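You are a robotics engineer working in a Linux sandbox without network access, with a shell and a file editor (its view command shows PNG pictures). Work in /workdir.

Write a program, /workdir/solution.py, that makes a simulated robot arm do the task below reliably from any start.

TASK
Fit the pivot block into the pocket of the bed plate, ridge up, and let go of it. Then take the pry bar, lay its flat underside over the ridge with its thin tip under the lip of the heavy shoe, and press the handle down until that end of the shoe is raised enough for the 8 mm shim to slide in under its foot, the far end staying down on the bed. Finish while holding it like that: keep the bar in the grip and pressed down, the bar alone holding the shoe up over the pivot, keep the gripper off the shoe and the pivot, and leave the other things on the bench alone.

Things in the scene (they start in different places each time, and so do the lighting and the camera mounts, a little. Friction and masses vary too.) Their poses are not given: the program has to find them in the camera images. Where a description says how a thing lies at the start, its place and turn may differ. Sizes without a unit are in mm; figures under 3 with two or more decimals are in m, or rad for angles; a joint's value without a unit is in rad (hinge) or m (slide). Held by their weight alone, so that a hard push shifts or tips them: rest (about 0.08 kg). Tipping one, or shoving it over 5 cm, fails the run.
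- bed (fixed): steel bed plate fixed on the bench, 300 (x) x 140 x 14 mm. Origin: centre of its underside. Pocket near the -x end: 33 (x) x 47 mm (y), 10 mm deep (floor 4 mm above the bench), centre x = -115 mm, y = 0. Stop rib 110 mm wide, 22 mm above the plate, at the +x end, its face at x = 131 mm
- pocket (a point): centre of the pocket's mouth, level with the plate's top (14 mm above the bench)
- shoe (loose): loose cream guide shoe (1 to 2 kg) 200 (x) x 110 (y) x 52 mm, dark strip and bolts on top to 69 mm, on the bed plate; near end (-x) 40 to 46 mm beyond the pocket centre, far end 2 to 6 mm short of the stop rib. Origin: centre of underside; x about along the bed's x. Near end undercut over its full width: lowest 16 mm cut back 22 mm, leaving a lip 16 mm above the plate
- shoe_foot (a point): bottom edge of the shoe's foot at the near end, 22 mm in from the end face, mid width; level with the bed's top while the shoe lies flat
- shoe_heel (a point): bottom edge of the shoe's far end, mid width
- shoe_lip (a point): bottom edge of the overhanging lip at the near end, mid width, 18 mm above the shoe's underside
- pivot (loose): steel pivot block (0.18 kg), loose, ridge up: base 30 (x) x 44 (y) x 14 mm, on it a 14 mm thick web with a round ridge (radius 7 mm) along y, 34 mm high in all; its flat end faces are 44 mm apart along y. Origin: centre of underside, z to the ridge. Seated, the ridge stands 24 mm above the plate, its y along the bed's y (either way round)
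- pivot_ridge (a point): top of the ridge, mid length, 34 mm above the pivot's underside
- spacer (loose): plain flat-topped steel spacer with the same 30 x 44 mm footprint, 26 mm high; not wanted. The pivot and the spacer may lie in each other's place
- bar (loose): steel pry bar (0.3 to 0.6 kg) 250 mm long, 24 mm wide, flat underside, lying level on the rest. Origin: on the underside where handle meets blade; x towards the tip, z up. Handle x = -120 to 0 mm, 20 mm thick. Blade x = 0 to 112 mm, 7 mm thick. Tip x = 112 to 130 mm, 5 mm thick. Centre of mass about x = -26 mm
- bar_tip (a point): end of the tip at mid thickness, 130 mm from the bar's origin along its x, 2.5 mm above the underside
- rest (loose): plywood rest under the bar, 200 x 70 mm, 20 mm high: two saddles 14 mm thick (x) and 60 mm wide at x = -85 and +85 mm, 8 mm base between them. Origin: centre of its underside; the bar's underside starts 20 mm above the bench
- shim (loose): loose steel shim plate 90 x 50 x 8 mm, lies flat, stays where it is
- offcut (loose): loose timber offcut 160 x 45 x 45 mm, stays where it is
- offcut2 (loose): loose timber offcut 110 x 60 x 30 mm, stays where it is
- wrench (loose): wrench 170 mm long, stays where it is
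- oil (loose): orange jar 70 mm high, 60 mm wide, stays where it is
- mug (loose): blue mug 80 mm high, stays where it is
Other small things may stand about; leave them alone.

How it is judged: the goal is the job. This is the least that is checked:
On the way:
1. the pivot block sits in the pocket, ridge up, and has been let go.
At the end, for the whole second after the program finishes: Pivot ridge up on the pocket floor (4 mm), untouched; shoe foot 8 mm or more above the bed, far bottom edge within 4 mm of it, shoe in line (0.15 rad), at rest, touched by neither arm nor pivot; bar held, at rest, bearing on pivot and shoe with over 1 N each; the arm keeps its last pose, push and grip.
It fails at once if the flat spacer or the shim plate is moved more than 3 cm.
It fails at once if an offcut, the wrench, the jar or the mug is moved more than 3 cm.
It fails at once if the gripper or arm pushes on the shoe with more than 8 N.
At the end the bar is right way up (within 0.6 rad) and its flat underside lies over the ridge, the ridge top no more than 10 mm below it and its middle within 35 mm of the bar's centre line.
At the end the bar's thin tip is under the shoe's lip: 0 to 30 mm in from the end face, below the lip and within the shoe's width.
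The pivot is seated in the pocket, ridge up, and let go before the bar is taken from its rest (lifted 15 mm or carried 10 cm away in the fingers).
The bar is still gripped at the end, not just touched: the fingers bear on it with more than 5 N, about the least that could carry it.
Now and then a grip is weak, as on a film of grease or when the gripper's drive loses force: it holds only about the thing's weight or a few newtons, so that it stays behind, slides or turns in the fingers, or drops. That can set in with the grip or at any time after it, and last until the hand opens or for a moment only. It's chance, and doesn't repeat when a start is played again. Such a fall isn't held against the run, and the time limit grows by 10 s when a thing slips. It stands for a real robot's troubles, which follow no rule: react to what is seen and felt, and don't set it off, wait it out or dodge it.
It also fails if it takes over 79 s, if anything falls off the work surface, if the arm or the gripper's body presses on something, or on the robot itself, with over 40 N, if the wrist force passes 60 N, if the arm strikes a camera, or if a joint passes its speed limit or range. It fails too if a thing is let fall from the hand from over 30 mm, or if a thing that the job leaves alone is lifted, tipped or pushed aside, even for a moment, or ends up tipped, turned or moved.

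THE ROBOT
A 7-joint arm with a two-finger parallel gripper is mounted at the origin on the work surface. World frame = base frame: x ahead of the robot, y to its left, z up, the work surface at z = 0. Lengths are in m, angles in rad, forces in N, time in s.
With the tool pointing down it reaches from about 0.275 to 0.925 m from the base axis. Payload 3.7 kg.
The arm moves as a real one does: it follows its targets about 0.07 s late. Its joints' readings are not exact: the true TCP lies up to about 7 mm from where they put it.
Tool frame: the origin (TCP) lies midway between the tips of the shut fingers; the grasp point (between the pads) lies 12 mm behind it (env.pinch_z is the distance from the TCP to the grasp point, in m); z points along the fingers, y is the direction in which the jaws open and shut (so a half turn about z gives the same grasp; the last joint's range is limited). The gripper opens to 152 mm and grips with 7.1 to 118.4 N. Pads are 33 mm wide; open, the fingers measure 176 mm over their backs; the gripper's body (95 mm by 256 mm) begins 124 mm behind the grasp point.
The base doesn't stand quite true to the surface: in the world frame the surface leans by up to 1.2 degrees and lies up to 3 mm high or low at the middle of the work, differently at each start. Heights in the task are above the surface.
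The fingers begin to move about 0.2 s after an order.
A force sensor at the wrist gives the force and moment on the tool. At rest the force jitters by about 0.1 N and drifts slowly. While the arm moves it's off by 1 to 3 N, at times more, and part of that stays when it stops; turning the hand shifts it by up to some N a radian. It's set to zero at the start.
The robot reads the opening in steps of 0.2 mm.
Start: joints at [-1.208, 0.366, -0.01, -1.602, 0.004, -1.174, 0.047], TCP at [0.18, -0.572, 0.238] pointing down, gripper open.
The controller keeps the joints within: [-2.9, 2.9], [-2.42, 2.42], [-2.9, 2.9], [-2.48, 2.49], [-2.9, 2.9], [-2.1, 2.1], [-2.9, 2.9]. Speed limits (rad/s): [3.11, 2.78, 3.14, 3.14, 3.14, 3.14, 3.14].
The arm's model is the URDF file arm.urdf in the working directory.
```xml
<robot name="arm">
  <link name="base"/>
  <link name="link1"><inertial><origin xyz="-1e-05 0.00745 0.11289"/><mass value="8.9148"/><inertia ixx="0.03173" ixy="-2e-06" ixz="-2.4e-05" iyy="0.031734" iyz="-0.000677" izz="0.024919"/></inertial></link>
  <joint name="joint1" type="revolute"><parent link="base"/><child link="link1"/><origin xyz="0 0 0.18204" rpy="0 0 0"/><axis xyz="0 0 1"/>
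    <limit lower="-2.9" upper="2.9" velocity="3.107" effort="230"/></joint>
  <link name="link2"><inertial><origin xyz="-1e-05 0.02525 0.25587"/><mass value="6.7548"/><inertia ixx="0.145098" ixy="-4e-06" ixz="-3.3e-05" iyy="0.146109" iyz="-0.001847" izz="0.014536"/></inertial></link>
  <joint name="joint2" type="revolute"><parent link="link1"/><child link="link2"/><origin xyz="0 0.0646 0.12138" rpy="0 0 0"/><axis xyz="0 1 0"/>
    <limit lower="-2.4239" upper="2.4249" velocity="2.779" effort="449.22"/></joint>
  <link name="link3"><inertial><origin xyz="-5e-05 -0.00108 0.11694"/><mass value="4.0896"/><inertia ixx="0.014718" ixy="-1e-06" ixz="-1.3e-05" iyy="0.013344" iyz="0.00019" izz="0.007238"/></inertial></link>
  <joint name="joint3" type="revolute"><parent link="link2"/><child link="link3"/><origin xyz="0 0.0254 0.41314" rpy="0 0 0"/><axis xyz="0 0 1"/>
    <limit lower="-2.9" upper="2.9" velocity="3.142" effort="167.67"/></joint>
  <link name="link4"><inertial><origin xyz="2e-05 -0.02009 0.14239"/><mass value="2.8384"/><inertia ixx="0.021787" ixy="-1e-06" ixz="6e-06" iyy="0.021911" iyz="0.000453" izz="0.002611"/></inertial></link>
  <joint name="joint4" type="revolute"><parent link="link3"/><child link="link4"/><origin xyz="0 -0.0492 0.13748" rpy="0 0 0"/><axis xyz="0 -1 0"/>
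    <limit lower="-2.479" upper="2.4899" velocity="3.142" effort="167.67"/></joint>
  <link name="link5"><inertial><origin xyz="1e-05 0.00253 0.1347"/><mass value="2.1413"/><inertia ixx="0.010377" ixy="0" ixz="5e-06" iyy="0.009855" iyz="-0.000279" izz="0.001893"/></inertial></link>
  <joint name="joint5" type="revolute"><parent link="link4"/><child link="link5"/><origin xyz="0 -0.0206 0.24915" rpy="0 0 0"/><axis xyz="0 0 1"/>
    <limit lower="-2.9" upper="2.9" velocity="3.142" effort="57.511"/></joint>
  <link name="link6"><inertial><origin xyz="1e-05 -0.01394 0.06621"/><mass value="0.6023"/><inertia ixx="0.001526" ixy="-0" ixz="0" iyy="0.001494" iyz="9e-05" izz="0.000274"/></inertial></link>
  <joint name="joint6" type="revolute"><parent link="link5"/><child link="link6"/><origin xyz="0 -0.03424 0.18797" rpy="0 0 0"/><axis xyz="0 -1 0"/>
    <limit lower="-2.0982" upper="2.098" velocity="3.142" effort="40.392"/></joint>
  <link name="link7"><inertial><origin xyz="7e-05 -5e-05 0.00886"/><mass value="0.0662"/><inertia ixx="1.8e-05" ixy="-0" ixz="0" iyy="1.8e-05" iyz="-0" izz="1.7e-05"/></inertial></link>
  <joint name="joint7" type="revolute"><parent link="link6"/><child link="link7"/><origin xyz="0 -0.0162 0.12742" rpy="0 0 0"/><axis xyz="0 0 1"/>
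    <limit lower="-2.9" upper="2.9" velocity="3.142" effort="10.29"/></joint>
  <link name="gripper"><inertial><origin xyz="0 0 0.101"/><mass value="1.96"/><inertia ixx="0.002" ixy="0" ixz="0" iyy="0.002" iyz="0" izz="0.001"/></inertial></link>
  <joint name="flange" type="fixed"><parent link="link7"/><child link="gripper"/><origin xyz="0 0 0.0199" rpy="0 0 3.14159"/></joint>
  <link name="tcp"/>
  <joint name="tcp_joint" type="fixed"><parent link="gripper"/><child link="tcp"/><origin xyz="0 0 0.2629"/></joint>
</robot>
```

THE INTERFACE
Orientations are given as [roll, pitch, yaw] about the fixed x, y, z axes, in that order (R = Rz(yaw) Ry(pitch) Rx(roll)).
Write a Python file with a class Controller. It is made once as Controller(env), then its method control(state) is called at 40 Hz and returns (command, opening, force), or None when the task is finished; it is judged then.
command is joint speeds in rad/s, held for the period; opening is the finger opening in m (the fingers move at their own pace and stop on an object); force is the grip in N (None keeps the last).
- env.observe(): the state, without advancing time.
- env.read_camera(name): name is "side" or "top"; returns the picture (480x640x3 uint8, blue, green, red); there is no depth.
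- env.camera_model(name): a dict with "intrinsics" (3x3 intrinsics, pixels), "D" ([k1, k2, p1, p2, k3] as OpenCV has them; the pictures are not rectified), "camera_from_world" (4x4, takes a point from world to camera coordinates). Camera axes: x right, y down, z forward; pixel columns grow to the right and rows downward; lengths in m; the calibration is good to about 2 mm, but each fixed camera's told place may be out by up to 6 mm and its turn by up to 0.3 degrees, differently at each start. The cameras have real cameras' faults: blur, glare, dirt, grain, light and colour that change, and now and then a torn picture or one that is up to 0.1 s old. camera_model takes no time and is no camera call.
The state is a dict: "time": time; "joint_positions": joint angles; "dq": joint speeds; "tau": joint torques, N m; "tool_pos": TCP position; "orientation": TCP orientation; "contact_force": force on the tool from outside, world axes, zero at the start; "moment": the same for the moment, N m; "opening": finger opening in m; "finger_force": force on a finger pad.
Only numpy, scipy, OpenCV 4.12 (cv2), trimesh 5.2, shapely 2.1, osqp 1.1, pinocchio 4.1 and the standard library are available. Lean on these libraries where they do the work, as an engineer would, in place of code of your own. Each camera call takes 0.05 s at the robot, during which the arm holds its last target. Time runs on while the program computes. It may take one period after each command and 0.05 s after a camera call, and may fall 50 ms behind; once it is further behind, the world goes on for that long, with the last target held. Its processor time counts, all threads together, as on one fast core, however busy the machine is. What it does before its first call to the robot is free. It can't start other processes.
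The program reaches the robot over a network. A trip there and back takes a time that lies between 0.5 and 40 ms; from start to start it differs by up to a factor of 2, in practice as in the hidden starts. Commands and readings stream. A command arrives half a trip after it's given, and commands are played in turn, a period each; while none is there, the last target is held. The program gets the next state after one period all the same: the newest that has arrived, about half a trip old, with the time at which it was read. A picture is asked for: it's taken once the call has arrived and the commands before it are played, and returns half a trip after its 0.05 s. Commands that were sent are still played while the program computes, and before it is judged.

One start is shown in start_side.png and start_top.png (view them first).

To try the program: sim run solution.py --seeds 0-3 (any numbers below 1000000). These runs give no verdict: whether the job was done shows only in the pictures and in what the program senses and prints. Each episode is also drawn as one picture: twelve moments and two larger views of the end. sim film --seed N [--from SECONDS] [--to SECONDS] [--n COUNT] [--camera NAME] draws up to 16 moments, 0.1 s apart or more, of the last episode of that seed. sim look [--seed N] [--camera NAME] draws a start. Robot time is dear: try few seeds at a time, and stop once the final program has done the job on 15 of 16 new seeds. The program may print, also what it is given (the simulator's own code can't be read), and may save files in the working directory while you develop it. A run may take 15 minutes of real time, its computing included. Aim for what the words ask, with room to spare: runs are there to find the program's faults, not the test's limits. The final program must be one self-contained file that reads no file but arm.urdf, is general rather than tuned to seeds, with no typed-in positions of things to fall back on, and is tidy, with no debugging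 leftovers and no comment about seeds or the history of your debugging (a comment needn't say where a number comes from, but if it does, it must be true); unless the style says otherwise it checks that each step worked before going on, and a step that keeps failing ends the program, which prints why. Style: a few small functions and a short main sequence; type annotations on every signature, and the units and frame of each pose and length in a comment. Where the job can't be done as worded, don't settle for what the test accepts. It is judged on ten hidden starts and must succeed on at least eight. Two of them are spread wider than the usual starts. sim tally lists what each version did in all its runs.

View /workdir/start_side.png

View /workdir/start_top.png

```bash
cd /workdir; ls -la; sim --help; sim run --help; sim look --help; sim film --help; nproc; python3 -V; cat arm.urdf | head -50
```

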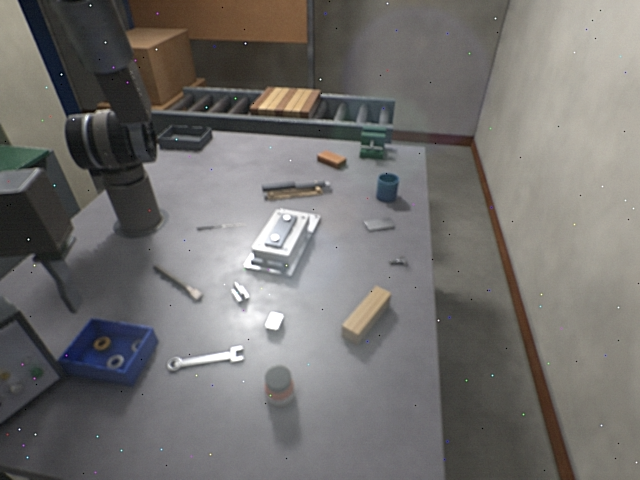

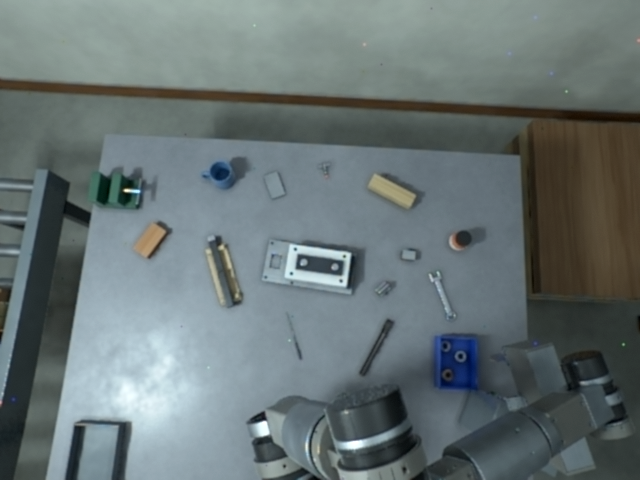

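```text
total 724
drwxr-xr-x  3 agent agent   4096 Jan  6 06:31 .
drwxr-xr-x 23 root  root    4096 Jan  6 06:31 ..
-rw-r--r--  1 agent agent   3485 Jan  1  1970 arm.urdf
drwxr-xr-x  2 agent agent   4096 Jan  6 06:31 pics
-rw-r--r--  1 agent agent 394488 Jan  1  1970 start_side.png
-rw-r--r--  1 agent agent 324431 Jan  1  1970 start_top.png
usage: sim [-h] {run,look,film,tally} ...

positional arguments:
  {run,look,film,tally}

options:
  -h, --help            show this help message and exit
usage: sim run [-h] [--seeds SEEDS] [--film] program

positional arguments:
  program

options:
  -h, --help     show this help message and exit
  --seeds SEEDS
  --film
usage: sim look [-h] [--seed SEED] [--camera CAMERA]

options:
  -h, --help       show this help message and exit
  --seed SEED
  --camera CAMERA
usage: sim film [-h] [--seed SEED] [--from START] [--to STOP] [--n N]
                [--camera CAMERA]

options:
  -h, --help       show this help message and exit
  --seed SEED
  --from START
  --to STOP
  --n N
  --camera CAMERA
4
Python 3.13.15
<robot name="arm">
  <link name="base"/>
  <link name="link1"><inertial><origin xyz="-1e-05 0.00745 0.11289"/><mass value="8.9148"/><inertia ixx="0.03173" ixy="-2e-06" ixz="-2.4e-05" iyy="0.031734" iyz="-0.000677" izz="0.024919"/></inertial></link>
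  <joint name="joint1" type="revolute"><parent link="base"/><child link="link1"/><origin xyz="0 0 0.18204" rpy="0 0 0"/><axis xyz="0 0 1"/>
    <limit lower="-2.9" upper="2.9" velocity="3.107" effort="230"/></joint>
  <link name="link2"><inertial><origin xyz="-1e-05 0.02525 0.25587"/><mass value="6.7548"/><inertia ixx="0.145098" ixy="-4e-06" ixz="-3.3e-05" iyy="0.146109" iyz="-0.001847" izz="0.014536"/></inertial></link>
  <joint name="joint2" type="revolute"><parent link="link1"/><child link="link2"/><origin xyz="0 0.0646 0.12138" rpy="0 0 0"/><axis xyz="0 1 0"/>
    <limit lower="-2.4239" upper="2.4249" velocity="2.779" effort="449.22"/></joint>
  <link name="link3"><inertial><origin xyz="-5e-05 -0.00108 0.11694"/><mass value="4.0896"/><inertia ixx="0.014718" ixy="-1e-06" ixz="-1.3e-05" iyy="0.013344" iyz="0.00019" izz="0.007238"/></inertial></link>
  <joint name="joint3" type="revolute"><parent link="link2"/><child link="link3"/><origin xyz="0 0.0254 0.41314" rpy="0 0 0"/><axis xyz="0 0 1"/>
    <limit lower="-2.9" upper="2.9" velocity="3.142" effort="167.67"/></joint>
  <link name="link4"><inertial><origin xyz="2e-05 -0.02009 0.14239"/><mass value="2.8384"/><inertia ixx="0.021787" ixy="-1e-06" ixz="6e-06" iyy="0.021911" iyz="0.000453" izz="0.002611"/></inertial></link>
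  <joint name="joint4" type="revolute"><parent link="link3"/><child link="link4"/><origin xyz="0 -0.0492 0.13748" rpy="0 0 0"/><axis xyz="0 -1 0"/>
    <limit lower="-2.479" upper="2.4899" velocity="3.142" effort="167.67"/></joint>
  <link name="link5"><inertial><origin xyz="1e-05 0.00253 0.1347"/><mass value="2.1413"/><inertia ixx="0.010377" ixy="0" ixz="5e-06" iyy="0.009855" iyz="-0.000279" izz="0.001893"/></inertial></link>
  <joint name="joint5" type="revolute"><parent link="link4"/><child link="link5"/><origin xyz="0 -0.0206 0.24915" rpy="0 0 0"/><axis xyz="0 0 1"/>
    <limit lower="-2.9" upper="2.9" velocity="3.142" effort="57.511"/></joint>
  <link name="link6"><inertial><origin xyz="1e-05 -0.01394 0.06621"/><mass value="0.6023"/><inertia ixx="0.001526" ixy="-0" ixz="0" iyy="0.001494" iyz="9e-05" izz="0.000274"/></inertial></link>
  <joint name="joint6" type="revolute"><parent link="link5"/><child link="link6"/><origin xyz="0 -0.03424 0.18797" rpy="0 0 0"/><axis xyz="0 -1 0"/>
    <limit lower="-2.0982" upper="2.098" velocity="3.142" effort="40.392"/></joint>
  <link name="link7"><inertial><origin xyz="7e-05 -5e-05 0.00886"/><mass value="0.0662"/><inertia ixx="1.8e-05" ixy="-0" ixz="0" iyy="1.8e-05" iyz="-0" izz="1.7e-05"/></inertial></link>
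  <joint name="joint7" type="revolute"><parent link="link6"/><child link="link7"/><origin xyz="0 -0.0162 0.12742" rpy="0 0 0"/><axis xyz="0 0 1"/>
    <limit lower="-2.9" upper="2.9" velocity="3.142" effort="10.29"/></joint>
  <link name="gripper"><inertial><origin xyz="0 0 0.101"/><mass value="1.96"/><inertia ixx="0.002" ixy="0" ixz="0" iyy="0.002" iyz="0" izz="0.001"/></inertial></link>
  <joint name="flange" type="fixed"><parent link="link7"/><child link="gripper"/><origin xyz="0 0 0.0199" rpy="0 0 3.14159"/></joint>
  <link name="tcp"/>
  <joint name="tcp_joint" type="fixed"><parent link="gripper"/><child link="tcp"/><origin xyz="0 0 0.2629"/></joint>
</robot>
```

```bash
cd /workdir; mkdir -p data dev; cat > dev/grab.py <<'E'
import numpy as np, pickle, time, os
class Controller:
    def __init__(s, env):
        s.env=env; s.n=0
    def control(s, st):
        env=s.env
        d={'st':st,'pinch':env.pinch_z}
        print([a for a in dir(env) if not a.startswith('_')])
        for c in ('top','side'):
            d[c]=[env.read_camera(c) for _ in range(8)]
            d[c+'_m']=env.camera_model(c)
        print(st, env.observe()['time'], d['top_m'], d['side_m'])
        k=len(os.listdir('/workdir/data'))
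        pickle.dump(d,open('/workdir/data/g%d_%d.pkl'%(k,os.getpid()),'wb'))
        return None
E
time sim run dev/grab.py --seeds 0-1; ls data pics; time sim look --seed 2
```

```text
seed 0: ran (2.13 s)
  peaks (forces smoothed over 0.04 s; joint_speed as a share of its limit): {'wrist_N': 0.05, 'joint_speed': 0.0}
  printed:
    ['MotionError', 'camera_model', 'observe', 'pinch_z', 'read_camera']
    {'time': 0.0, 'joint_positions': array([-1.20820048,  0.36684883, -0.00998733, -1.60257383,  0.00403091,
           -1.17371941,  0.0468165 ]), 'dq': array([-1.04242389e-03, -4.23406178e-04, -8.49399308e-04, -8.23468844e-05,
            3.88378530e-04,  1.53729463e-03,  3.09243625e-04]), 'tau': array([-2.86951965e-01, -4.93540650e+01, -2.43640608e+00,  2.87347602e+01,
           -1.14780125e+00, -1.56239503e-02,  1.39710700e-02]), 'tool_pos': array([ 0.17999737, -0.57182973,  0.23776528]), 'orientation': array([-3.14153166e+00,  1.53455874e-03, -1.26590421e+00]), 'contact_force': array([0., 0., 0.]), 'moment': array([-0.00400834, -0.00259274, -0.00602917]), 'finger_force': 0.0, 'opening': 0.1525} 0.8333 {'intrinsics': array([[425.88,   0.  , 319.5 ],
           [  0.  , 425.88, 239.5 ],
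           [  0.  ,   0.  ,   1.  ]]), 'D': array([-0.05,  0.06,  0.  ,  0.  ,  0.  ]), 'camera_from_world': array([[-0.02292841, -0.99964901, -0.0132717 , -0.03490667],
           [-0.979396  ,  0.0251242 , -0.20038025,  0.60050372],
           [ 0.20064336,  0.00840385, -0.97962831,  1.31251408],
           [ 0.        ,  0.        ,  0.        ,  1.        ]])} {'intrinsics': array([[392.58,   0.  , 317.79],
           [  0.  , 392.03, 239.69],
           [  0.  ,   0.  ,   1.  ]]), 'D': array([-0.05533,  0.06123, -0.00026,  0.00124, -0.02078]), 'camera_from_world': array([[ 0.98146014,  0.19143791,  0.00935515, -0.58216245],
           [ 0.11953387, -0.57320957, -0.81064323, -0.05380516],
           [-0.14982538,  0.79673227, -0.58546566,  1.29720868],
           [ 0.        ,  0.        ,  0.        ,  1.        ]])}
seed 1: ran (2.13 s)
  peaks (forces smoothed over 0.04 s; joint_speed as a share of its limit): {'wrist_N': 0.03, 'joint_speed': 0.0}
  printed:
    ['MotionError', 'camera_model', 'observe', 'pinch_z', 'read_camera']
    {'time': 0.0, 'joint_positions': array([-1.20821983,  0.36686231, -0.01002014, -1.60258175,  0.0040228 ,
           -1.17368628,  0.04679523]), 'dq': array([-9.21481599e-04, -4.88496203e-05,  1.05901447e-03,  7.99262267e-04,
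            5.76063126e-04,  6.69190156e-04,  3.52005590e-04]), 'tau': array([ 7.49085837e-01, -6.64795561e+01, -1.97566231e+00,  2.12462659e+01,
           -1.03972578e+00, -4.67446426e-02,  1.38976861e-02]), 'tool_pos': array([ 0.17996703, -0.57184526,  0.23775585]), 'orientation': array([-3.14155046e+00,  1.52179489e-03, -1.26592983e+00]), 'contact_force': array([0., 0., 0.]), 'moment': array([ 0.00594965, -0.01361252,  0.0040274 ]), 'finger_force': 0.0, 'opening': 0.1525} 0.8333 {'intrinsics': array([[425.88,   0.  , 319.5 ],
           [  0.  , 425.88, 239.5 ],
           [  0.  ,   0.  ,   1.  ]]), 'D': array([-0.05,  0.06,  0.  ,  0.  ,  0.  ]), 'camera_from_world': array([[-3.74690135e-02, -9.99268496e-01, -7.65146872e-03,
            -9.92225944e-03],
           [-9.80843873e-01,  3.82406950e-02, -1.91005095e-01,
             5.97436727e-01],
           [ 1.91157972e-01,  3.48123727e-04, -9.81559223e-01,
             1.33919860e+00],
           [ 0.00000000e+00,  0.00000000e+00,  0.00000000e+00,
             1.00000000e+00]])} {'intrinsics': array([[392.58,   0.  , 317.79],
           [  0.  , 392.03, 239.69],
           [  0.  ,   0.  ,   1.  ]]), 'D': array([-0.05533,  0.06123, -0.00026,  0.00124, -0.02078]), 'camera_from_world': array([[ 0.98460274,  0.17027043, -0.0395655 , -0.58408204],
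           [ 0.07177419, -0.60015776, -0.79665496, -0.02386096],
           [-0.15939233,  0.78154888, -0.60313799,  1.29847763],
           [ 0.        ,  0.        ,  0.        ,  1.        ]])}
2 run
data:
g0_952.pkl
g1_953.pkl

pics:
picture: /workdir/pics/look_1.png

real	0m12.287s
user	0m0.034s
sys	0m0.014s

real	0m3.514s
user	0m0.034s
sys	0m0.009s
```

View /workdir/pics/look_1.png

```bash
cd /workdir; cat > dev/v1.py <<'E'
import pickle,glob,cv2,numpy as np
for i,f in enumerate(sorted(glob.glob('data/g*.pkl'))):
    d=pickle.load(open(f,'rb'))
    print(d['pinch'])
    ims=[np.median(np.array(d[c]),0).astype(np.uint8) for c in ('top','side')]
    a=cv2.resize(ims[0][140:380,160:480],None,fx=4,fy=4,interpolation=cv2.INTER_CUBIC)
    b=cv2.resize(ims[1][150:390,140:460],None,fx=4,fy=4,interpolation=cv2.INTER_CUBIC)
    cv2.imwrite(f'pics/z{i}.png',np.vstack([a,b]))
    for c in ('top','side'):
        A=np.array(d[c]).astype(float); print(c,A.mean((1,2,3)).round(1),np.median(A.std(0)))
E
python3 dev/v1.py; python3 -c "import cv2,scipy,pinocchio,trimesh;print('ok')"; python3 -c "import matplotlib"; python3 -c "import mujoco"
```

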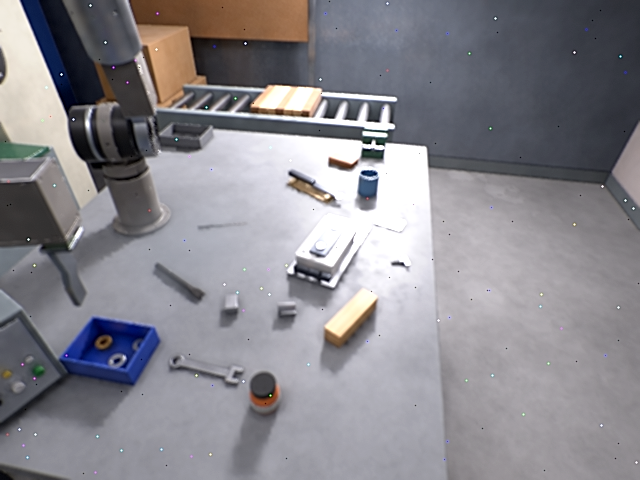

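```text
0.0115
top [101.   97.5 101.  102.2 101.  101.  101.   99. ] 1.4947825928876748
side [126.7 121.1 126.7 126.7 122.1 126.7 126.7 126.7] 2.394655507583502
0.0115
top [100.9 100.6 100.6 104.7 104.5  96.   98.3 100.6] 2.7357585785299112
side [161.1 161.1 129.3 214.4 170.  161.4 160.9 161.1] 22.904352752260866
ok
Traceback (most recent call last):
  File "<string>", line 1, in <module>
    import matplotlib
ModuleNotFoundError: No module named 'matplotlib'
```

View /workdir/pics/z0.png

View /workdir/pics/z1.png

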